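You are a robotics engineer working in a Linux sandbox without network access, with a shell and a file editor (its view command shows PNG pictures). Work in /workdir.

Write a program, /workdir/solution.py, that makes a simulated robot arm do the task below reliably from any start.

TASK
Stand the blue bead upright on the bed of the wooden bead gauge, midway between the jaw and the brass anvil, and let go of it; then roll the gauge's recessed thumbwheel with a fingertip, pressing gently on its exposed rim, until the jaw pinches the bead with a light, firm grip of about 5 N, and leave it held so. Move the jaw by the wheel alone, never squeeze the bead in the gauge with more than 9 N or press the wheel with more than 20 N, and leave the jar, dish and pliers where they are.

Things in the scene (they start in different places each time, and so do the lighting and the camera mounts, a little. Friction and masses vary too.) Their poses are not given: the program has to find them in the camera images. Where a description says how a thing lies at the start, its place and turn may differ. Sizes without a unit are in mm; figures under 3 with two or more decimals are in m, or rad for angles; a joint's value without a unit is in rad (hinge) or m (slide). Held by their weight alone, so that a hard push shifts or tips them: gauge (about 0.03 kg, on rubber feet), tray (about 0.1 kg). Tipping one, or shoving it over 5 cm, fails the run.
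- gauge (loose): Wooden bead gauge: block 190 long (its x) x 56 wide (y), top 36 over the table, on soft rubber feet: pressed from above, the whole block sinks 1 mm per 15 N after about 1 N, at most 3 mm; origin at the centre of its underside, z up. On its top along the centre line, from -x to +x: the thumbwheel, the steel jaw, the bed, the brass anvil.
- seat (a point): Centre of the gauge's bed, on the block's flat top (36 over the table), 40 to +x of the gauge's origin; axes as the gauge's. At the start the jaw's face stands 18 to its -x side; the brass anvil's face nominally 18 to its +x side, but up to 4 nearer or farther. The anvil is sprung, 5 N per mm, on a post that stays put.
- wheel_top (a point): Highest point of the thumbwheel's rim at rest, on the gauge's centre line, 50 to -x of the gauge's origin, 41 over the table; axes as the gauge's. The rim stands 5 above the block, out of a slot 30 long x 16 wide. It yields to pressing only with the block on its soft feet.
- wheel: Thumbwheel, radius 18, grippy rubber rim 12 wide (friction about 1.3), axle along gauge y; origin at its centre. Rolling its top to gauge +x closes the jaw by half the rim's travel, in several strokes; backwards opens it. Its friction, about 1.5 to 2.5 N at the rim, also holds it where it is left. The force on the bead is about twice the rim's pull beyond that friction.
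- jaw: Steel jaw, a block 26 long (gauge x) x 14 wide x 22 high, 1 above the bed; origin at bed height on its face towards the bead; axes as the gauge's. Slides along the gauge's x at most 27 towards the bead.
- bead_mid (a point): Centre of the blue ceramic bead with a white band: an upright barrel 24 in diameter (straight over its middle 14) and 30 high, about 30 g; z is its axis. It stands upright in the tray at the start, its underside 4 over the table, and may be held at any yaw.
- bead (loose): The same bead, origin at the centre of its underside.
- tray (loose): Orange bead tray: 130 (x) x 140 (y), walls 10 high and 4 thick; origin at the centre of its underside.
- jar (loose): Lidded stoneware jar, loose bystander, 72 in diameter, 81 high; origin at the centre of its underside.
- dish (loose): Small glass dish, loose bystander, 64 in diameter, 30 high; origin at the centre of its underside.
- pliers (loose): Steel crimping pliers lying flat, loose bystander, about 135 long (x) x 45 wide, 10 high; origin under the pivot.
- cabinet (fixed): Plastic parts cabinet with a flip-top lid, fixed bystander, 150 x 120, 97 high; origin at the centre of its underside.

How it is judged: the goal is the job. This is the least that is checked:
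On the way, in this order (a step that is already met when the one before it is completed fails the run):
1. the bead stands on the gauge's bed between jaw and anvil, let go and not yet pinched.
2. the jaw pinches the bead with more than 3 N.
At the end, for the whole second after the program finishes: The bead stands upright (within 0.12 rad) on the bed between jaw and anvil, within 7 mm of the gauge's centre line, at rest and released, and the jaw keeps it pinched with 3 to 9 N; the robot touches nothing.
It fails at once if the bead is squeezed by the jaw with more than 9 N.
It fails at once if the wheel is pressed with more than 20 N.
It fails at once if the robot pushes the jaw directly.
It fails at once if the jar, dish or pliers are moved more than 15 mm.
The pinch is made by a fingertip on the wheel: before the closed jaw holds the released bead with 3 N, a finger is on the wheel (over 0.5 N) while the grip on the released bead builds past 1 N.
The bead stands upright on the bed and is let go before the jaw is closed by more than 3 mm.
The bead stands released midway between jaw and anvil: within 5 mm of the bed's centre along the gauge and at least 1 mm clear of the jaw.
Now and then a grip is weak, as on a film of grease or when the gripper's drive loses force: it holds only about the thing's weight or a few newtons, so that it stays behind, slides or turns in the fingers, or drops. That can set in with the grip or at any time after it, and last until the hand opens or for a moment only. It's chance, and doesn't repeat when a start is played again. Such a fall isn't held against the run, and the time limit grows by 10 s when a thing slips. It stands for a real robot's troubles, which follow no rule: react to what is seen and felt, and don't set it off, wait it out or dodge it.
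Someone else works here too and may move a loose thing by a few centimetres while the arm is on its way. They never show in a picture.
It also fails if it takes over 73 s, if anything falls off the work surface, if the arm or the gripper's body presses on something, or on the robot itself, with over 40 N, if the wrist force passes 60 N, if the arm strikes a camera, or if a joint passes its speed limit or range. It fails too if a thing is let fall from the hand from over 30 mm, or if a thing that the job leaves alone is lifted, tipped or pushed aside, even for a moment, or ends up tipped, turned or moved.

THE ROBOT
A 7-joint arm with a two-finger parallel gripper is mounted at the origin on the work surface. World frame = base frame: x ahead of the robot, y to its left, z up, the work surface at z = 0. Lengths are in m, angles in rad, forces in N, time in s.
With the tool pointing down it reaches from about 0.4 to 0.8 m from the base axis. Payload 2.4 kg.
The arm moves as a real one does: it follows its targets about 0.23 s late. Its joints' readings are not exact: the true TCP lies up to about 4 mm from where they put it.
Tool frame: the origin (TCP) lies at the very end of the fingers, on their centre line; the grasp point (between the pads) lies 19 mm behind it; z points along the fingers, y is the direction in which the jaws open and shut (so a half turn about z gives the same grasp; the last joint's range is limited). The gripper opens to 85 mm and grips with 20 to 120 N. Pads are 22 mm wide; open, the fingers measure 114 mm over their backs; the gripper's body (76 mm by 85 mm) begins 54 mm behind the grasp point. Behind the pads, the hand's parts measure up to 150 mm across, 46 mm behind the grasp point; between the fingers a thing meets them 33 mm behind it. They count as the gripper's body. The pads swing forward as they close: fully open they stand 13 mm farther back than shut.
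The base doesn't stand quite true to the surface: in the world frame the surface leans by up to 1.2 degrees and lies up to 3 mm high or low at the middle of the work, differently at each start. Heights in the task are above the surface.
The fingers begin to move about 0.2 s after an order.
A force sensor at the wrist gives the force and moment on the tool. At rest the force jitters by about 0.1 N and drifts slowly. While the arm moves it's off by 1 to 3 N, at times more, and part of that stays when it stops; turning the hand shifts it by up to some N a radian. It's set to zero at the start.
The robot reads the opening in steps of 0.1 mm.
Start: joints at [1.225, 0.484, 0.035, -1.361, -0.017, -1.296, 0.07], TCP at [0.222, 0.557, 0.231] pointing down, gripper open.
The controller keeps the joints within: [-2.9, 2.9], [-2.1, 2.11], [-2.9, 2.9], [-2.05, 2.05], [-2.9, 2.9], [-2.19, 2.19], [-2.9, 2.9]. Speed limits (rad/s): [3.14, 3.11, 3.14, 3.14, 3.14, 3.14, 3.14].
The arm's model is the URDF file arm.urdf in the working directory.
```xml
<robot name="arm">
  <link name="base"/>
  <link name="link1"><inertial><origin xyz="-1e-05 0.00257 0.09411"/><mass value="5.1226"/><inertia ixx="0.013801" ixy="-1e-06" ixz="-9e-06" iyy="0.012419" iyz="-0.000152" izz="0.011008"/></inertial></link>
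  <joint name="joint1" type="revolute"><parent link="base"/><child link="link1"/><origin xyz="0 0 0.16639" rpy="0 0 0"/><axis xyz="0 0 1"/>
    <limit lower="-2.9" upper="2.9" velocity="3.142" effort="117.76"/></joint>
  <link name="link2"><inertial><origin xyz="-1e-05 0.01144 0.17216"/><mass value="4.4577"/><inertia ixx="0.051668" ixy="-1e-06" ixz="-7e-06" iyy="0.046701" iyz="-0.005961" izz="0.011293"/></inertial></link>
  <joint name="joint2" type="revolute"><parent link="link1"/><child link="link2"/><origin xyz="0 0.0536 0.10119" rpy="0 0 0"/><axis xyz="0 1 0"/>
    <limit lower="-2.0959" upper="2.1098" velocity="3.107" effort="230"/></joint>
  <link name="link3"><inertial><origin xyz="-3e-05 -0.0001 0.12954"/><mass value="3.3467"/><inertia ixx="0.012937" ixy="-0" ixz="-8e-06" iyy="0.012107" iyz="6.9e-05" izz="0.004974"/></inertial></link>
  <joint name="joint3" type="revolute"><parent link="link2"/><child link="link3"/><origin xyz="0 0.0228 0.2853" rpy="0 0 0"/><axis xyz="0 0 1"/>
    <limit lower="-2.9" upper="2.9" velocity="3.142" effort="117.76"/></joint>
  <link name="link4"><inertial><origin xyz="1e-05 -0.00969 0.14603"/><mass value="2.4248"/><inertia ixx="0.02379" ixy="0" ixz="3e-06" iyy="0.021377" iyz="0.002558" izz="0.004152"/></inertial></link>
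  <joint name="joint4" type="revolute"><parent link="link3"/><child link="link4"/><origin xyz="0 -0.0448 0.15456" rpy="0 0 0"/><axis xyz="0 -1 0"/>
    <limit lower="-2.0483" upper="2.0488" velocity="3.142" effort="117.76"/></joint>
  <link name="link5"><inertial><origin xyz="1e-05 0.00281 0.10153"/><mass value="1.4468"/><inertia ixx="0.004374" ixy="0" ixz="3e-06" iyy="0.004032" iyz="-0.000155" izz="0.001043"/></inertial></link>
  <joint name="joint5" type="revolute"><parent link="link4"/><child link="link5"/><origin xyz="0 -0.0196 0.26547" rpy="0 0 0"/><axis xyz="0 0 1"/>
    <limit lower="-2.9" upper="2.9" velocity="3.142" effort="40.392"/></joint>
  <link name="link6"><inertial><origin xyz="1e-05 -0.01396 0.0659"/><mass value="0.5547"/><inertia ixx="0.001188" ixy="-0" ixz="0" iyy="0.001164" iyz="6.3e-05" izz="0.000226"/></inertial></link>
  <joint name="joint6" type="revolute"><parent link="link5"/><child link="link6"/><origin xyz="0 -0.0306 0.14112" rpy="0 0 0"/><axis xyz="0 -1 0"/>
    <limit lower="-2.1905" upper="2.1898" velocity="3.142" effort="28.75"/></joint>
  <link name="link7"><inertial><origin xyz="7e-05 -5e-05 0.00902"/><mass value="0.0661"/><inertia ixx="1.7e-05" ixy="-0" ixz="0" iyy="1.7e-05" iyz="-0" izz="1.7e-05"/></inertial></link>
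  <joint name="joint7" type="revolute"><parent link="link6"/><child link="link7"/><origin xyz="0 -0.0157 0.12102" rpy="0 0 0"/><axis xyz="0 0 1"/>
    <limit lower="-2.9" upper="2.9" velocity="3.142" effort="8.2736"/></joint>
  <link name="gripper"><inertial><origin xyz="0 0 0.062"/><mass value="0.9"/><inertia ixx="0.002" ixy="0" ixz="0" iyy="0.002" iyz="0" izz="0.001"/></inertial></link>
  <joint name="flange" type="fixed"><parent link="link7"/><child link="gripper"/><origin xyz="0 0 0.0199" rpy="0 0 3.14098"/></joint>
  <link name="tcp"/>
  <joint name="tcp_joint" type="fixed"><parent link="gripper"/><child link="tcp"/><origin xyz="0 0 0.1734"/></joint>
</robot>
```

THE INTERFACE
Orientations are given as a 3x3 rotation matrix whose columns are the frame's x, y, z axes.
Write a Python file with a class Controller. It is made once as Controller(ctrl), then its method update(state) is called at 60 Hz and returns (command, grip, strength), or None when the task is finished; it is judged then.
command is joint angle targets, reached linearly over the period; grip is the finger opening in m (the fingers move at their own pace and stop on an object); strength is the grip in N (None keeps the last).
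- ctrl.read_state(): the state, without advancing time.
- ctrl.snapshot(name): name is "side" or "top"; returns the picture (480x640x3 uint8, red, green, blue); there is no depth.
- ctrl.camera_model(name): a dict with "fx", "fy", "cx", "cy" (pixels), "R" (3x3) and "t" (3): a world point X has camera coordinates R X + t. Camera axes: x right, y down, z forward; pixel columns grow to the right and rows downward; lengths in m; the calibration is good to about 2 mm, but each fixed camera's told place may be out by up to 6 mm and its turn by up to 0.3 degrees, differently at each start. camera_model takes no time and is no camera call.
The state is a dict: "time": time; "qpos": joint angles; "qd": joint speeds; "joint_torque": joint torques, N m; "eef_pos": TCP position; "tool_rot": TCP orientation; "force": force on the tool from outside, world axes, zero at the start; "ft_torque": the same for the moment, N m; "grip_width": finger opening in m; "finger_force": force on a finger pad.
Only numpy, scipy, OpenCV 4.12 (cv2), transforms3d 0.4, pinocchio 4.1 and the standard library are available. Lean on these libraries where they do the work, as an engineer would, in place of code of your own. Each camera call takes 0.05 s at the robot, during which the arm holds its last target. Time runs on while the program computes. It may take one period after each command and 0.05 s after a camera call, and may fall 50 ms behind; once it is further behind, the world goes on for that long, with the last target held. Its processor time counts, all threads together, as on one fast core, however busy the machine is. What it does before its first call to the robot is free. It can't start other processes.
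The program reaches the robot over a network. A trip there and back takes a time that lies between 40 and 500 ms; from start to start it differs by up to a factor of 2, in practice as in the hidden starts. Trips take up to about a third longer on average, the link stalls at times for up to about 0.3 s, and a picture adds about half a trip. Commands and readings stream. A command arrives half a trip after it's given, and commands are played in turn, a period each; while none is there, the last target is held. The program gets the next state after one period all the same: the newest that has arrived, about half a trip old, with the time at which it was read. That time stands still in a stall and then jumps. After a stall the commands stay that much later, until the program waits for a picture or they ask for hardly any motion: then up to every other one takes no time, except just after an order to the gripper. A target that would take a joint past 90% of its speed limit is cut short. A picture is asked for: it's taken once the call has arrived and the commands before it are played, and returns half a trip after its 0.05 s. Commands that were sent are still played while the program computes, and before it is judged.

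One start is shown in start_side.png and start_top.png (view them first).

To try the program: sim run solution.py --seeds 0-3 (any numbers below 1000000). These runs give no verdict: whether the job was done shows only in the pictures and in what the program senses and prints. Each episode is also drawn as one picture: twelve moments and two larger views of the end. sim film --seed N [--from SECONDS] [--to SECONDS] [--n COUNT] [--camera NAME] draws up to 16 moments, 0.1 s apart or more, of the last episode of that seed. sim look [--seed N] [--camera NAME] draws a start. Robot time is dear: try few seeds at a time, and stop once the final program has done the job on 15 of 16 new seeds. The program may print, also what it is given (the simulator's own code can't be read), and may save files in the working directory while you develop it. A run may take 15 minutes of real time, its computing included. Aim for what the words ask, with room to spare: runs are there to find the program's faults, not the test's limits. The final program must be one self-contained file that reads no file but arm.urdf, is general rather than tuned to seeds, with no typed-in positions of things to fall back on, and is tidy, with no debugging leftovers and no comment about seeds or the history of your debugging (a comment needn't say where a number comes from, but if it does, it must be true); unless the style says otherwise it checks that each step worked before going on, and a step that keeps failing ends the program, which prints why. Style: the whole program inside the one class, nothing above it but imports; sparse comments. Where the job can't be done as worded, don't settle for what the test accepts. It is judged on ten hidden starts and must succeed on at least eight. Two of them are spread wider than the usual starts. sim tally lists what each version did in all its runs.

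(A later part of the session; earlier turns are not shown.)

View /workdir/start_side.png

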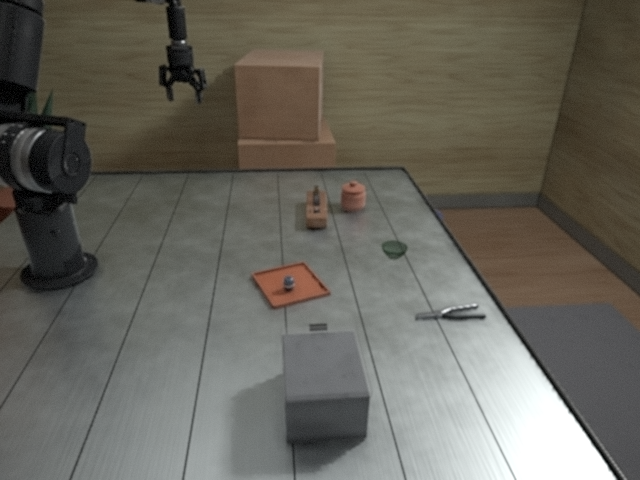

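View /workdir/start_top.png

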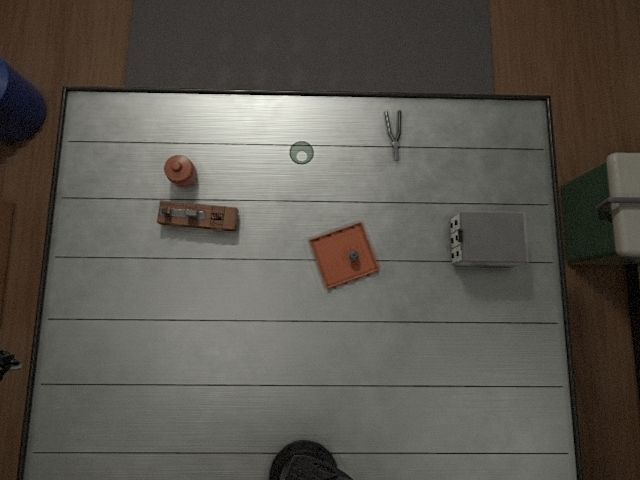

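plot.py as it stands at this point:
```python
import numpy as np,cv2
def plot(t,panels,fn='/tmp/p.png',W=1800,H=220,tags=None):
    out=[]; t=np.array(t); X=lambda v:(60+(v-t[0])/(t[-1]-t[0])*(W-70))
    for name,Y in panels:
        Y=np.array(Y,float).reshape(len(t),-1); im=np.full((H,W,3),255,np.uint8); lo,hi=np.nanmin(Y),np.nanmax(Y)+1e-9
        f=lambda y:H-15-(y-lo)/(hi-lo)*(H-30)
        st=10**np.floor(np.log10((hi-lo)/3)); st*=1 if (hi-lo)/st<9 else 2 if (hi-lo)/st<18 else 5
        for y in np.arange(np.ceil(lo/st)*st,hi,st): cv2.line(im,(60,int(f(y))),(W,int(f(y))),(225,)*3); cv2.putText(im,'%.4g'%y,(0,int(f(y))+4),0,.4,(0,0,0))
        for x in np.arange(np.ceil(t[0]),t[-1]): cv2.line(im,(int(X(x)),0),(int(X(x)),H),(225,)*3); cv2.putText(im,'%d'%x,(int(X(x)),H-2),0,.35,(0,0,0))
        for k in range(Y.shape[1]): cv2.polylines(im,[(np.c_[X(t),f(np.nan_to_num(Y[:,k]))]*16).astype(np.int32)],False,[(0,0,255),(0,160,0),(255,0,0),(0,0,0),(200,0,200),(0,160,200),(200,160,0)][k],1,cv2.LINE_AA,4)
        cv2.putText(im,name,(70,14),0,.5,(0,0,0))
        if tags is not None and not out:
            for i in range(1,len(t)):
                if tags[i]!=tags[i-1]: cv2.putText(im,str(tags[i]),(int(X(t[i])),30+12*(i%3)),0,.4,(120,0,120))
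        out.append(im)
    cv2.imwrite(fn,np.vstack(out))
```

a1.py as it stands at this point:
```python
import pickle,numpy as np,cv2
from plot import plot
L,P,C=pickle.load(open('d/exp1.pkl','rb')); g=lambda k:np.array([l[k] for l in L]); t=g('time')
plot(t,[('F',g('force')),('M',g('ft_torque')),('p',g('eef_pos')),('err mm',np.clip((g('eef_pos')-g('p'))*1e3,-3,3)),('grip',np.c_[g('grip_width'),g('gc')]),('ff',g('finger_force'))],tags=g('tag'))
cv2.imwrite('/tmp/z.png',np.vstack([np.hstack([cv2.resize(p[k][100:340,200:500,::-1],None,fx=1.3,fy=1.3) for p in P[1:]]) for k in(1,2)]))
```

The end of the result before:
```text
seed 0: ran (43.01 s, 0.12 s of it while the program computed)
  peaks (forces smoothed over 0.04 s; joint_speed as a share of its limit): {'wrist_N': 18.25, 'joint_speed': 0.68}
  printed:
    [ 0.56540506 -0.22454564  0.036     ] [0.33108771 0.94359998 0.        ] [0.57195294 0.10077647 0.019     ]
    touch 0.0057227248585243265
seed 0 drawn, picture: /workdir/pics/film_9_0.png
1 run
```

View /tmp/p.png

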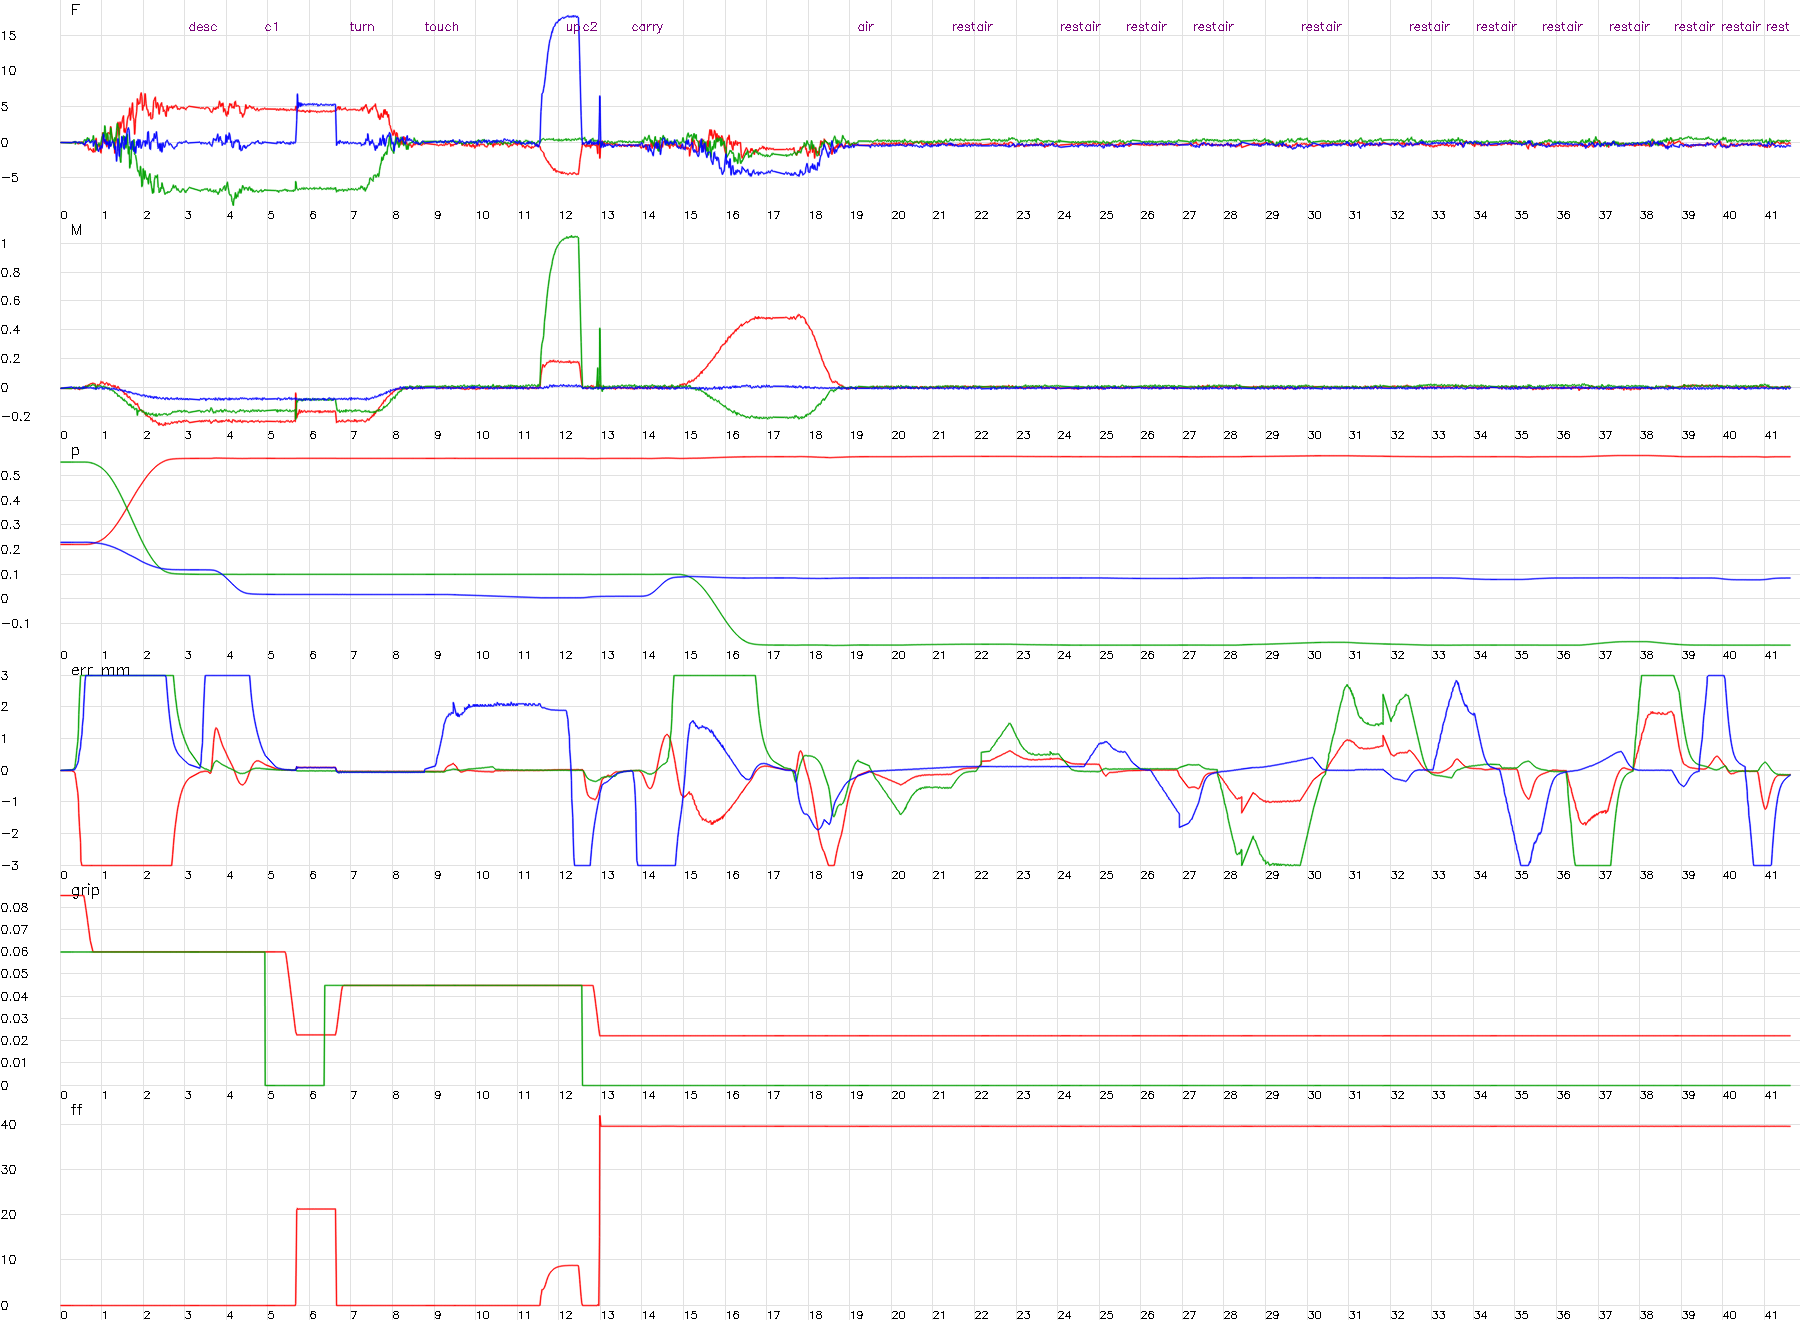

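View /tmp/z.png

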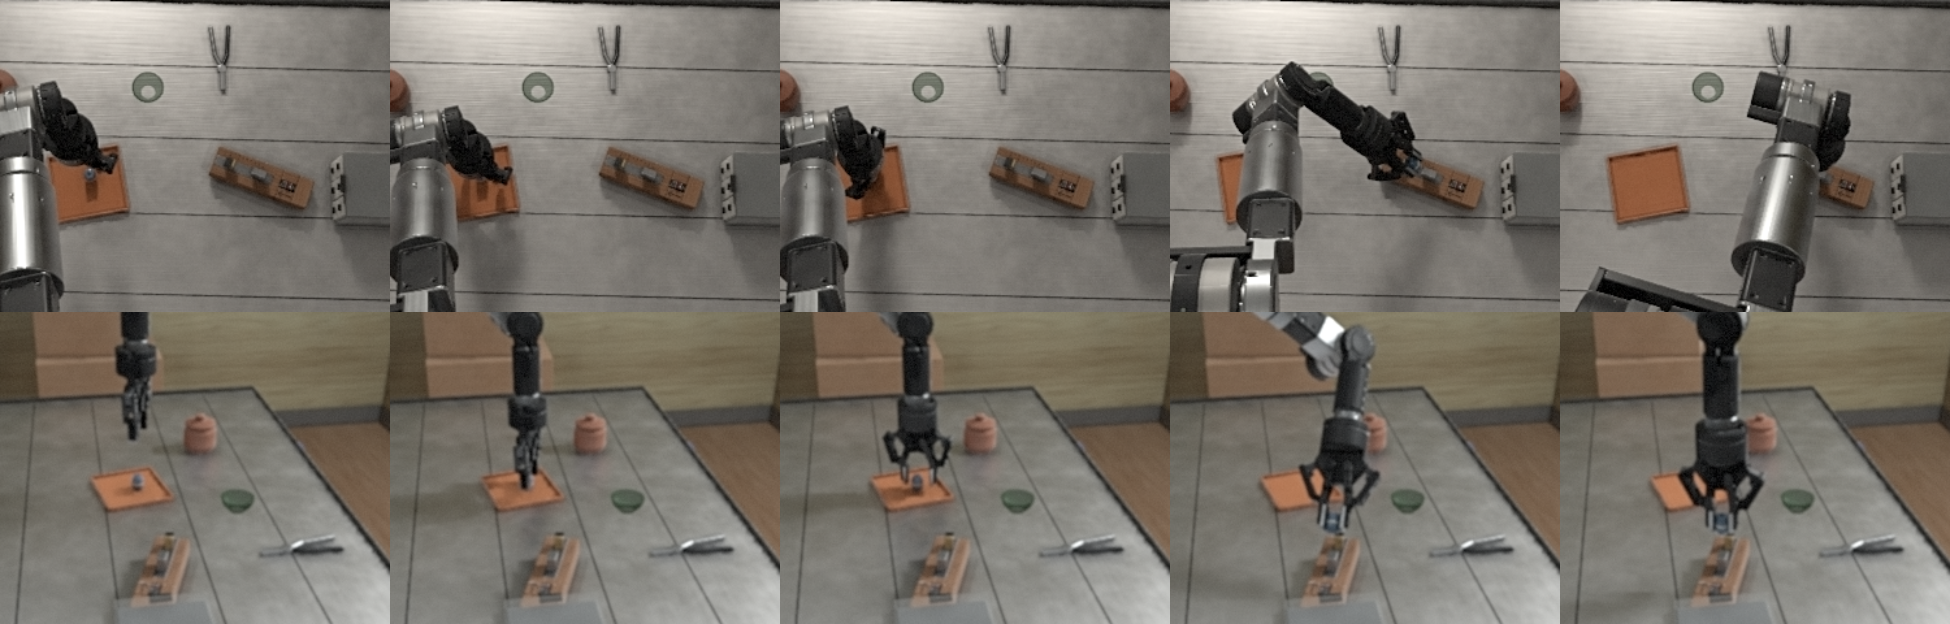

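```bash
cd /workdir; cat > a1.py <<'E'
import pickle,numpy as np,cv2
from plot import plot
L,P,C=pickle.load(open('d/exp1.pkl','rb')); L0=L
L=[l for l in L if l['time']>19]
g=lambda k:np.array([l[k] for l in L]); t=g('time'); p0=g('p')[0]
plot(t,[('F',g('force')),('M',g('ft_torque')),('p',np.c_[g('eef_pos')-p0,g('p')-p0]*1e3),('qerr mrad',(g('qpos')-g('qc'))*1e3),('rot',g('tool_rot')[:,:2,2]*1e3),('tau',g('joint_torque')-g('joint_torque')[0])],tags=g('tag'))
z=lambda a:cv2.resize(np.clip(a[...,::-1]*1.5,0,255).astype(np.uint8),None,fx=7,fy=7,interpolation=cv2.INTER_CUBIC)
cv2.imwrite('/tmp/z.png',np.hstack([z(P[4][1][180:270,345:445]),z(P[4][2][215:305,290:360]),z(P[5][2][215:305,290:360])]))
for l in L0:
    if 11.4<l['time']<13.1: print('%.3f'%l['time'],l['tag'],np.round([l['p'][2]*1e3,l['eef_pos'][2]*1e3,l['finger_force'],l['grip_width']*1e3],2),np.round(l['force'],2),np.round(l['ft_torque'],3))
E
python3 a1.py | awk 'NR%3==0'
```

View /tmp/p.png

View /tmp/z.png

```text
11.458 touch [ 4.2   6.26  0.   44.98] [-0.22 -0.04 -0.22] [ 0.002  0.012 -0.001]
11.500 touch [ 3.9   6.01  0.   44.98] [-0.5   0.11 -0.61] [ 0.004  0.013 -0.003]
11.558 touch [ 3.7   5.72  2.16 44.98] [-1.05  0.23  4.33] [0.089 0.222 0.   ]
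11.608 touch [ 3.7   5.68  3.54 44.98] [-1.35  0.53  7.04] [ 0.163  0.336 -0.003]
11.642 touch [ 3.7   5.68  4.01 44.98] [-1.93  0.39  8.18] [0.147 0.457 0.009]
11.700 touch [ 3.7   5.65  5.62 44.98] [-2.49  0.44 11.13] [0.177 0.619 0.012]
11.758 touch [ 3.7   5.63  6.93 44.98] [-3.04  0.48 13.89] [0.184 0.757 0.01 ]
11.808 touch [ 3.7   5.62  7.57 44.98] [-3.45  0.45 15.1 ] [0.186 0.836 0.017]
11.858 touch [ 3.7   5.61  8.02 44.98] [-3.72  0.56 16.16] [0.193 0.909 0.015]
11.908 touch [ 3.7   5.6   8.33 44.98] [-3.99  0.36 16.74] [0.187 0.954 0.017]
11.950 touch [ 3.7   5.6   8.49 44.98] [-4.01  0.36 16.8 ] [0.187 0.981 0.015]
12.000 touch [ 3.7   5.6   8.64 44.98] [-4.16  0.42 17.27] [0.178 1.001 0.016]
12.050 touch [ 3.7   5.6   8.73 44.98] [-4.35  0.4  17.39] [0.18  1.02  0.019]
12.100 touch [ 3.7   5.6   8.79 44.98] [-4.33  0.3  17.45] [0.179 1.026 0.025]
12.158 up [ 3.71  5.6   8.84 44.98] [-4.37  0.52 17.63] [0.181 1.039 0.016]
12.208 up [ 3.98  5.6   8.86 44.98] [-4.5   0.37 17.78] [0.184 1.04  0.012]
12.250 up [ 4.92  5.6   8.88 44.98] [-4.29  0.41 17.7 ] [0.188 1.046 0.015]
12.300 up [ 6.48  5.6   8.88 44.98] [-4.43  0.44 17.63] [0.18  1.047 0.017]
12.350 up [ 8.34  5.6   8.88 44.98] [-4.28  0.35 17.65] [0.184 1.043 0.016]
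12.408 up [10.04  5.6   8.88 44.98] [-4.47  0.42 17.66] [0.18  1.047 0.022]
12.458 up [11.21  5.6   8.8  44.98] [-4.45  0.45 17.51] [0.177 1.041 0.019]
12.500 up [11.68  5.67  4.74 44.98] [-2.34  0.49  9.45] [0.131 0.597 0.017]
12.558 c2 [11.72  5.86  0.   44.98] [-0.19  0.51 -0.25] [ 0.004  0.01  -0.003]
12.608 c2 [11.72  6.34  0.   44.98] [-0.43  0.73 -0.1 ] [0.006 0.007 0.004]
12.658 c2 [11.72  7.17  0.   44.98] [-0.22  0.01  0.11] [-0.005  0.009 -0.001]
12.708 c2 [11.72  8.12  0.   44.98] [-0.42 -0.18  0.17] [0.006 0.009 0.   ]
12.750 c2 [11.72  8.85  0.   44.98] [-0.74  0.04  0.37] [ 0.012  0.008 -0.004]
12.808 c2 [11.72  9.65  0.   44.98] [-0.18  0.58  0.05] [ 0.015  0.004 -0.005]
12.858 c2 [11.72 10.13  0.   39.13] [-0.34  0.19 -0.26] [ 0.     0.006 -0.   ]
12.900 c2 [11.72 10.45  0.   33.02] [-0.28  0.23 -0.18] [0.005 0.015 0.003]
12.950 c2 [11.72 10.79  0.   25.48] [-0.32 -0.03  0.14] [ 0.001  0.006 -0.   ]
13.000 c2 [11.72 11.12 39.73 22.36] [ 0.03  0.01 -0.73] [ 0.016 -0.005 -0.001]
13.058 c2 [11.72 11.29 39.73 22.36] [-0.29  0.01 -0.65] [-0.007  0.019 -0.007]
```

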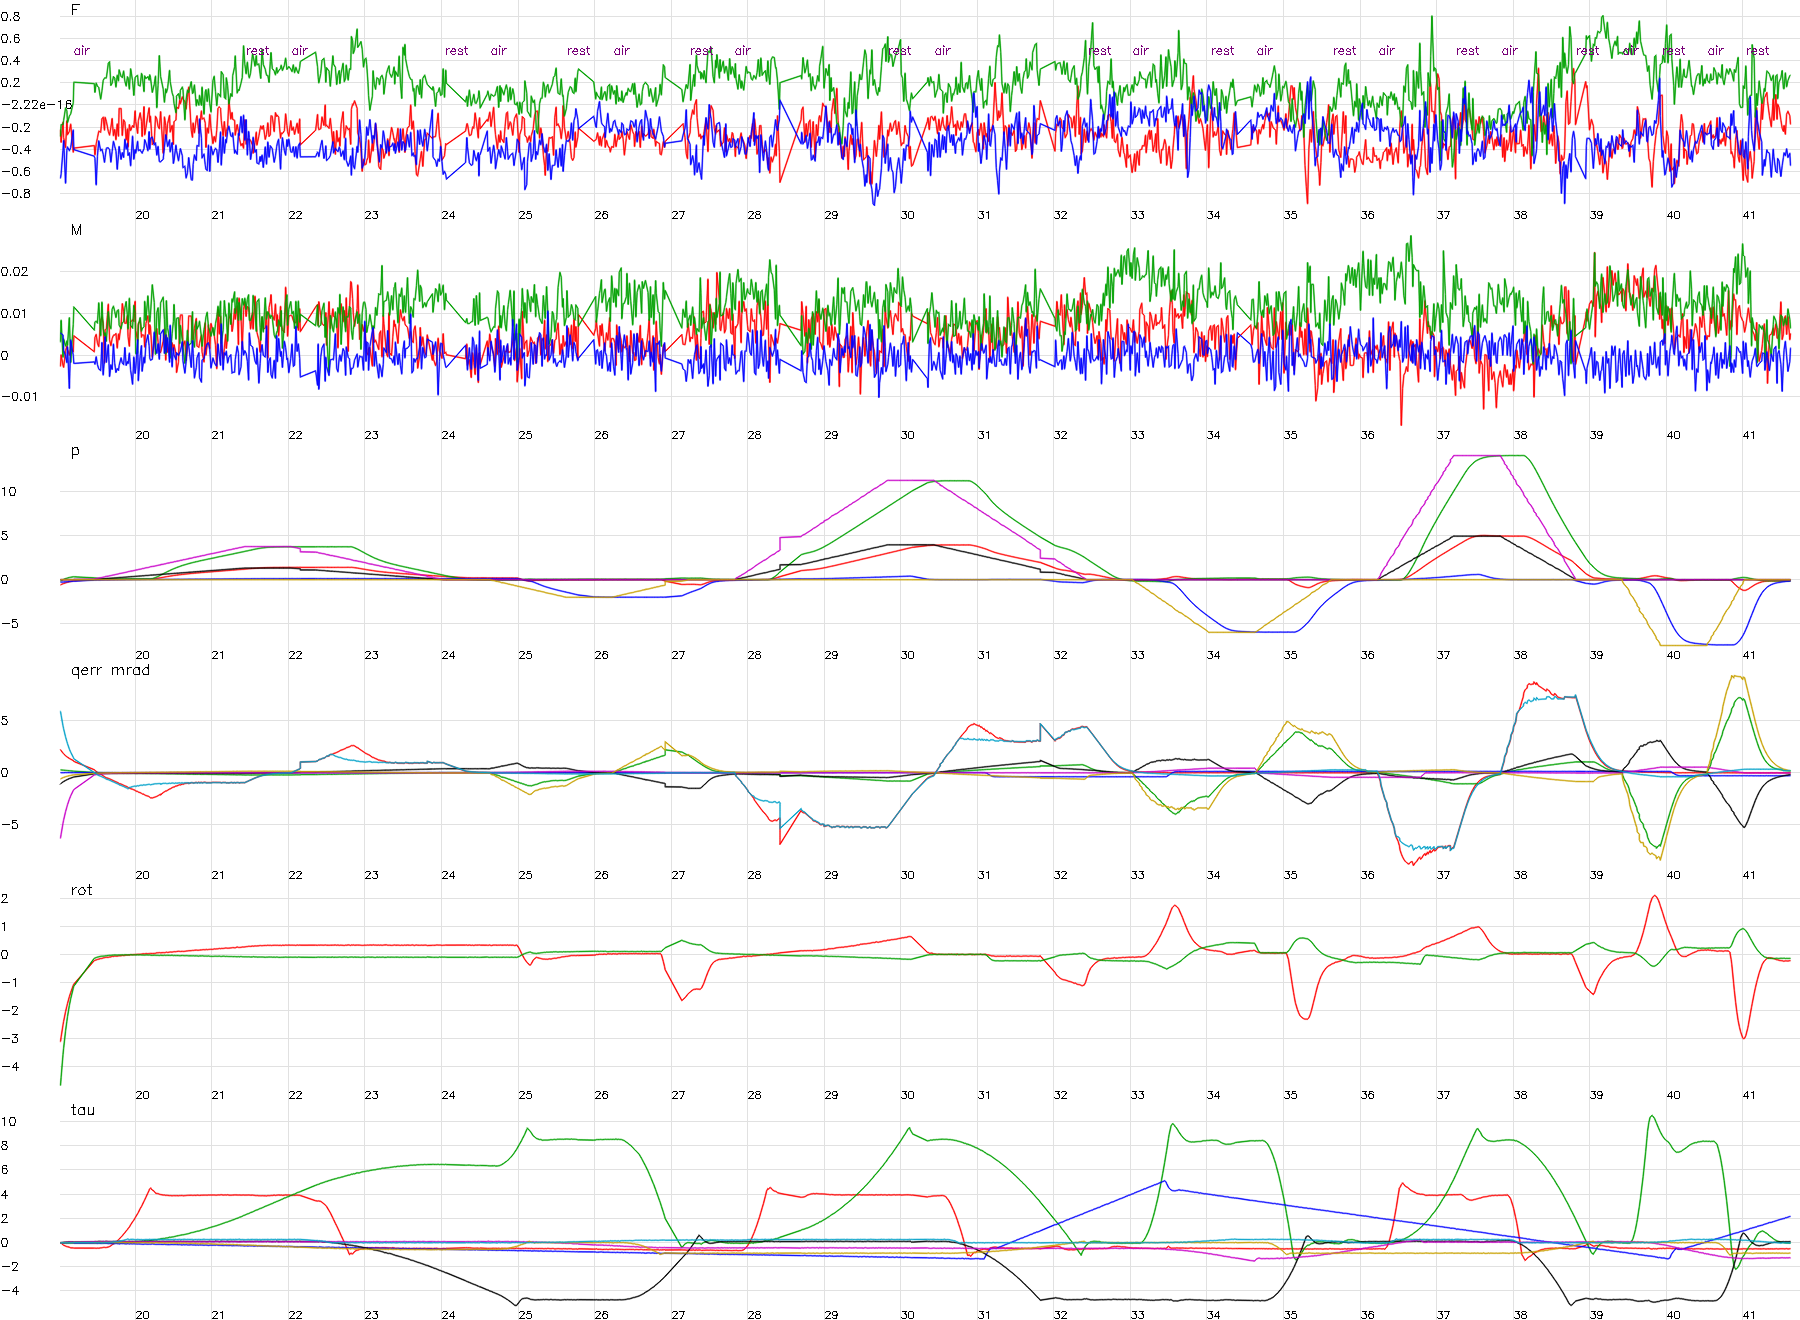

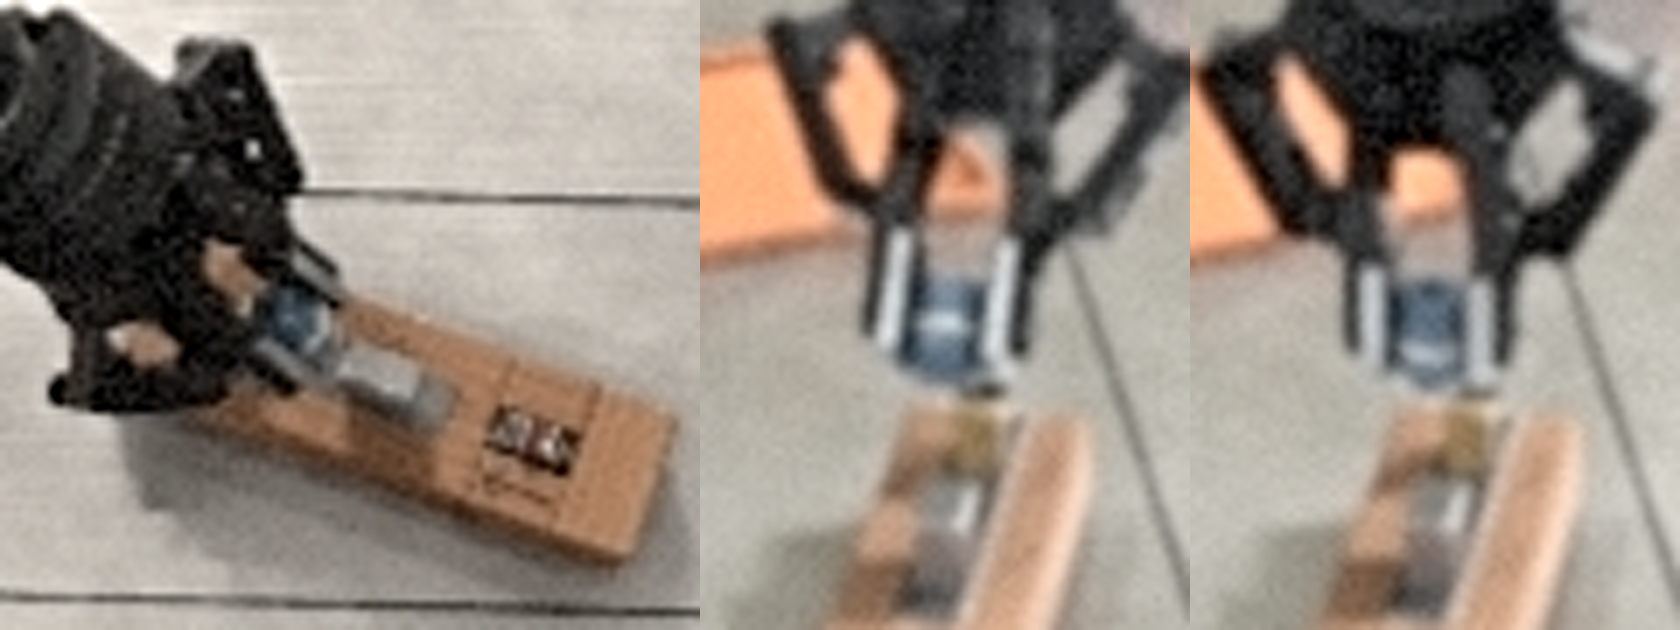

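```bash
cd /workdir; cat > vis.py <<'E'
import numpy as np, cv2, itertools
from scipy.optimize import least_squares
def proj(m,P):
    c=np.asarray(P)@np.array(m['R']).T+m['t']
    return c[...,:2]/c[...,2:]*[m['fx'],m['fy']]+[m['cx'],m['cy']]
def back(m,u,z):
    R=np.array(m['R']); o=-R.T@m['t']; d=np.r_[(np.array(u)-[m['cx'],m['cy']])/[m['fx'],m['fy']],1]@R
    return o+d*(z-o[2])/d[2]
def box(x,y,z): return np.array(list(itertools.product(x,y,z)))*1e-3
def rz(a): return np.array([[np.cos(a),-np.sin(a),0],[np.sin(a),np.cos(a),0],[0,0,1]])
def gauge_shapes(jaw=0,anvil=0,post=None,H=22,HP=22,W=9,L=(8,20),WP=9):
    a=58+anvil; p=a if post is None else 58+post
    return [box((-95,95),(-28,28),(3,36)),box((-95,95),(-28,28),[36]),box((-65,-35),(-8,8),[36]),box((-18,93),(-10,10),[36]),
      box((jaw-4,jaw+22),(-7,7),(37,59)),box((jaw-4,jaw+22),(-7,7),[59]),
      box((p+L[0],p+L[1]),(-WP,WP),(36,36+HP)),box((a,a+6),(-W,W),(36,36+H)),box((p+L[0],p+L[1]),(-WP,WP),[36+HP]),box((a,a+6),(-W,W),[36+H])]
def cover(m,shapes,win):
    x0,y0,x1,y1=win; G=np.stack(np.meshgrid(np.arange(x0,x1),np.arange(y0,y1)),0).reshape(2,-1).astype('f')
    free=np.ones(G.shape[1],'f'); out=[]
    for s in shapes[::-1]:
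        h=cv2.convexHull(proj(m,s).astype('f'))[:,0]; e=np.roll(h,-1,0)-h
        n=np.c_[e[:,1],-e[:,0]]/np.linalg.norm(e,axis=1)[:,None]
        a=np.clip(.5-(n@G-(n*h).sum(1)[:,None]).max(0),0,1)*free; out.append(a); free=free-a
    return np.stack([free]+out[::-1],-1).reshape(y1-y0,x1-x0,-1)
def window(m,P,pad):
    u=proj(m,P); return (*np.floor(u.min(0)-pad).astype(int),*np.ceil(u.max(0)+pad).astype(int))
def resid(m,shapes,win,im,sc=1.3,sl=.6,wl=0,full=False):
    p=im[win[1]:win[3],win[0]:win[2]].astype('f'); Y=p@np.float32([.299,.587,.114])
    A=cover(m,shapes,win); k=A.shape[-1]
    def rs(A,y):
        A=A.reshape(-1,k).astype(float); y=y.reshape(len(A),-1)
        return y-A@np.linalg.solve(A.T@A+1e-6*np.eye(k),A.T@y)
    A1=cv2.GaussianBlur(A,(0,0),sl)
    r=rs(cv2.GaussianBlur(A*Y[...,None],(0,0),sc),p[...,[0,2]]-Y[...,None])
    l=rs(A1,Y)
    if full: return r.reshape(*Y.shape,2),l.reshape(Y.shape)
    return np.r_[r.ravel(),wl*l.ravel()] if wl else r.ravel()
def coarse(m,im):
    r=im.astype('f')+5; c=np.log(r[...,0]/r[...,2]); c-=np.median(c[120:360,120:520])
    for k in cv2.findContours((c>.28).astype(np.uint8),cv2.RETR_LIST,1)[0]:
        if len(k)<100 or len(k)>400: continue
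        P=np.array([back(m,u,.036)[:2] for u in k[:,0]],'f')
        o,(w,h),a=cv2.minAreaRect(P)
        if .17<max(w,h)<.22 and .044<min(w,h)<.08:
            if w<h:a+=90
            return np.array([*o,np.radians(a%180)])
E
cat > v2.py <<'E'
from vis import *; import pickle,glob,time
D=[pickle.load(open(f,'rb')) for f in sorted(glob.glob('d/g_*.pkl'))]; rows=[]
for d in D:
    m,im=d['top']; im=im[0]; g=coarse(m,im)
    W=lambda x,**k:[s@rz(g[2]+x[2]/100).T+[g[0]+x[0]/1e3,g[1]+x[1]/1e3,0] for s in gauge_shapes(**k)]
    win=window(m,W([0,0,0])[0],5); t=time.time()
    r=least_squares(lambda x:resid(m,W(x-50,anvil=x[3]-50),win,im,sc=x[4]/50),np.array([50.,50,50,50,65]),diff_step=2e-3,loss='soft_l1',f_scale=2,xtol=1e-4)
    x=r.x-50; print(np.round(x[:4],2),r.x[4]/50,np.std(r.fun),r.nfev,time.time()-t)
    r2=least_squares(lambda y:resid(m,W(y-50,anvil=y[3]-50,post=y[4]-50,jaw=y[5]-50),win,im,sc=r.x[4]/50,wl=.25),np.r_[r.x[:4],r.x[3],50],diff_step=2e-3,loss='soft_l1',f_scale=2,xtol=1e-4)
    print('     ',np.round(r2.x-50,2))
    c,l=resid(m,W(x,anvil=x[3]),win,im,sc=r.x[4]/50,full=True)
    z=lambda a:cv2.resize(cv2.copyMakeBorder(np.clip(a,0,255).astype(np.uint8),0,70-a.shape[0],0,110-a.shape[1],0),None,fx=4,fy=4,interpolation=0)
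    rows.append(np.hstack([z(im[win[1]:win[3],win[0]:win[2],::-1]*1.5),z(128+8*np.dstack([c[...,0]]*3))]))
cv2.imwrite('/tmp/z.png',np.vstack([np.hstack(rows[i:i+2]) for i in range(0,8,2)]))
E
OMP_NUM_THREADS=1 python3 v2.py
```

View /tmp/z.png

```text
[ 1.05  0.48  0.03 -0.13] 1.9243164449230838 0.6688455149237058 12 0.14612483978271484
      [ 0.92  0.84  0.16  0.4  -0.34  0.08]
[ 3.73 -0.56 -1.51 -1.75] 1.9092124132209007 0.7800747100134997 13 0.23527836799621582
      [ 3.41 -0.68 -1.58 -1.61 -3.57 -0.06]
[0.4  1.05 0.03 0.24] 1.8460956793275787 0.8274897372840168 11 0.2518174648284912
      [ 0.36  1.33  0.05 -0.58  0.43 -0.74]
[3.18 0.65 0.23 4.14] 1.9357968077149261 0.8998982722231601 11 0.19667434692382812
      [ 2.96  0.47  0.12  2.31  1.08 -0.55]
[2.98 0.42 0.12 2.29] 2.053048257173414 0.7889272628418149 13 0.23142147064208984
      [ 2.66  0.13 -0.03 -0.31 -1.54  0.14]
[0.88 0.24 0.41 2.52] 1.977587624842488 0.6255041335326474 10 0.11571502685546875
      [ 0.67  0.25  0.27  2.12  0.1  -0.75]
[1.94 0.64 0.27 0.32] 1.9499313165262333 0.6628942929694813 9 0.16109418869018555
      [ 1.75  0.47  0.04 -0.86 -1.68  0.37]
[ 1.27  1.3   1.85 -1.81] 1.9651422202644906 0.674936867538875 10 0.14024567604064941
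      [ 0.97  0.86  1.77  0.21 -0.92  0.34]
```

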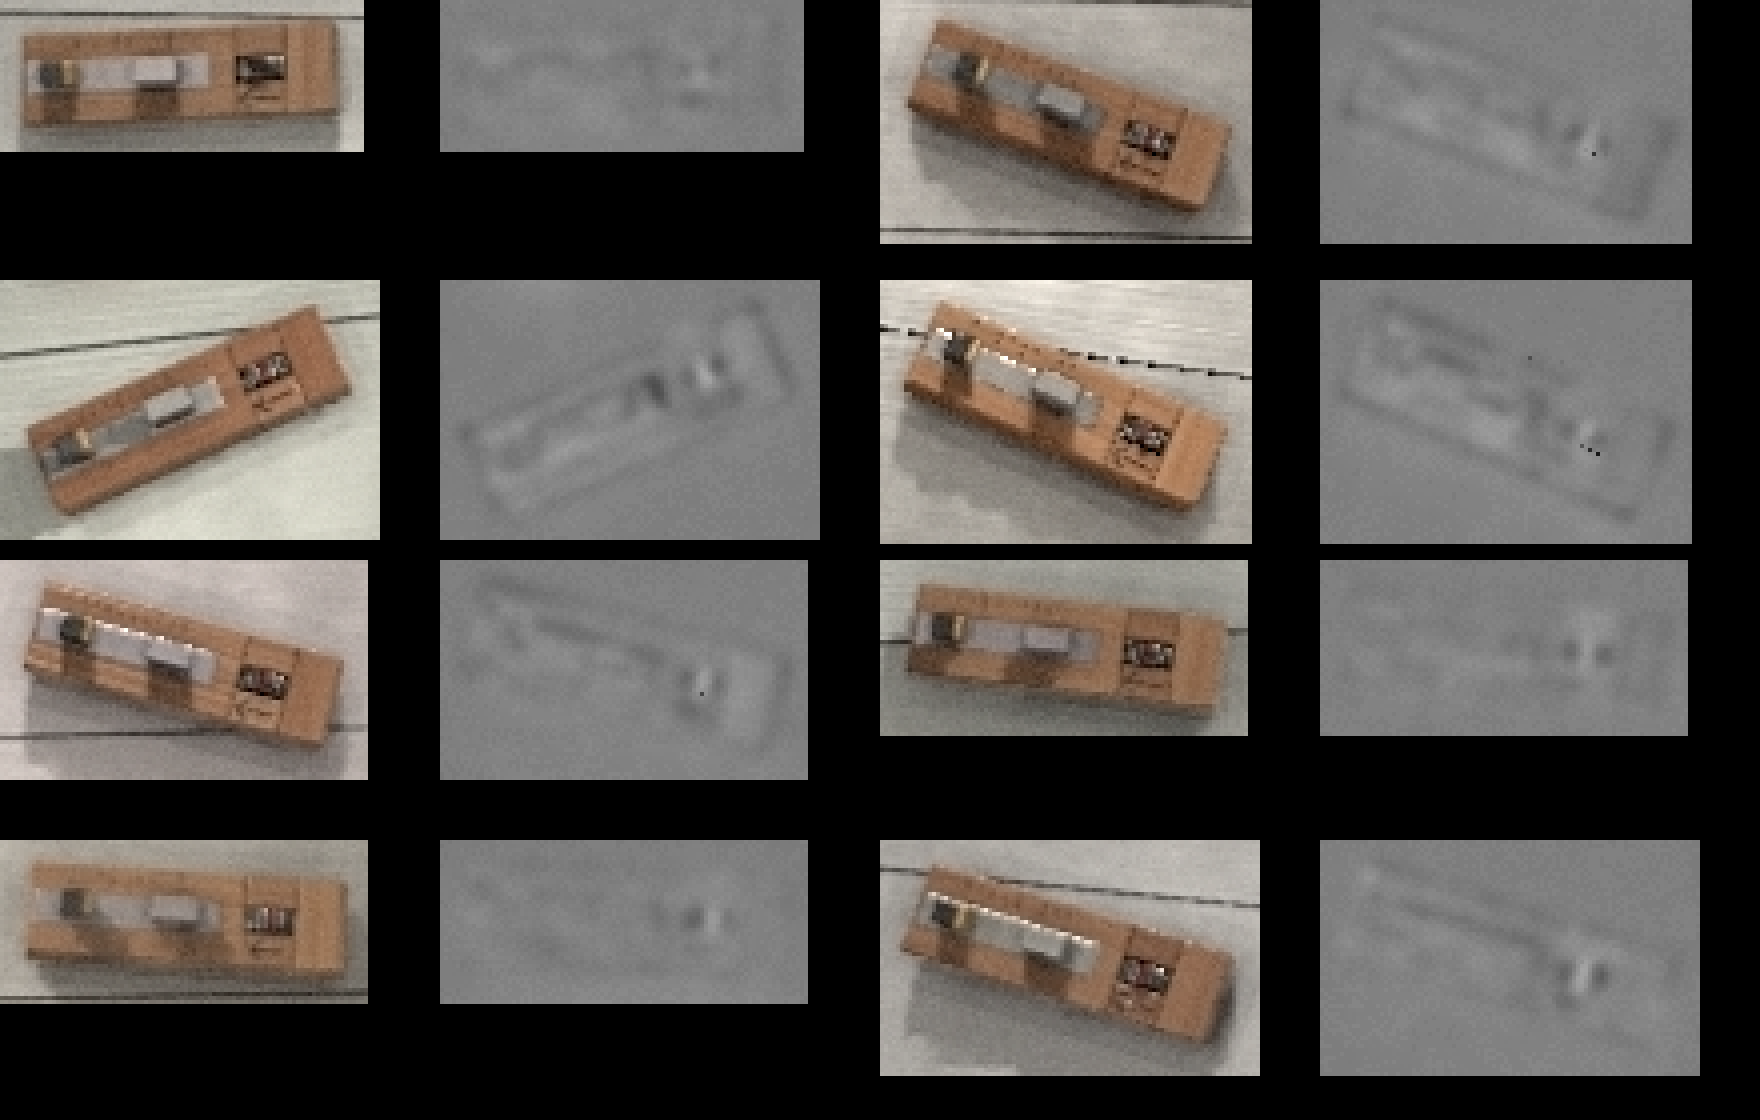

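```bash
cd /workdir; cat > v3.py <<'E'
from vis import *; import pickle,glob,time
D=[pickle.load(open(f,'rb')) for f in sorted(glob.glob('d/g_*.pkl'))]; rows=[]; S=[]
for d in D:
    m,im=d['top']; im=im[0]; g=coarse(m,im)
    W=lambda x,**k:[s@rz(g[2]+x[2]/100).T+[g[0]+x[0]/1e3,g[1]+x[1]/1e3,0] for s in gauge_shapes(**k)]
    win=window(m,W([0,0,0])[0],5)
    r=least_squares(lambda x:resid(m,W(x-50,anvil=x[3]-50),win,im,sc=1.95,wl=.15),np.array([50.,50,50,50]),diff_step=2e-3,loss='soft_l1',f_scale=2,xtol=1e-4)
    x=r.x-50; o=np.array([g[0]+x[0]/1e3,g[1]+x[1]/1e3,0]); R=rz(g[2]+x[2]/100); S.append((m,im,o,R,x[3]))
    A,B=np.meshgrid(np.arange(-.02,.1,.000125),np.arange(.02,-.02,-.000125))
    u=proj(m,np.stack([A,B,0*A+.058],-1)@R.T+o).astype('f')
    a=np.clip(cv2.remap(im,u[...,0],u[...,1],cv2.INTER_CUBIC)[...,::-1]*1.6,0,255).astype(np.uint8)
    for k in range(-20,100,2): cv2.line(a,((k+20)*8,0),((k+20)*8,40 if k in(22,58) else 20 if k%10==0 else 8),(0,0,255))
    rows.append(a)
cv2.imwrite('/tmp/z.png',np.vstack([np.hstack(rows[i:i+2]) for i in range(0,8,2)]))
def shapes(a,p):
    H,HP,W,WP,L0,L1,T=p; a=58+a
    return gauge_shapes()[:4]+[box((a+L0,a+L1),(-WP,WP),(36,36+HP)),box((a,a+T),(-W,W),(36,36+H)),box((a+L0,a+L1),(-WP,WP),[36+HP]),box((a,a+T),(-W,W),[36+H])]
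def f(x):
    return np.concatenate([resid(m,[s@R.T+o for s in shapes(x[i]-50,x[8:])],window(m,box((48,88),(-9,9),(36,58))@R.T+o,2),im,sc=1.95,wl=.4) for i,(m,im,o,R,a) in enumerate(S)])
r=least_squares(f,np.r_[[50+s[4] for s in S],22,22,9,9,8,20,6],diff_step=4e-3,loss='soft_l1',f_scale=3)
print(np.round(r.x[:8]-50,1),np.round(r.x[8:],1))
E
OMP_NUM_THREADS=1 python3 v3.py
```

View /tmp/z.png

```text
[ 1.5 -1.1  2.   2.9  0.2  2.8 -0.5  1. ] [21.8 14.1  9.   9.9  5.7 18.9  4.4]
```

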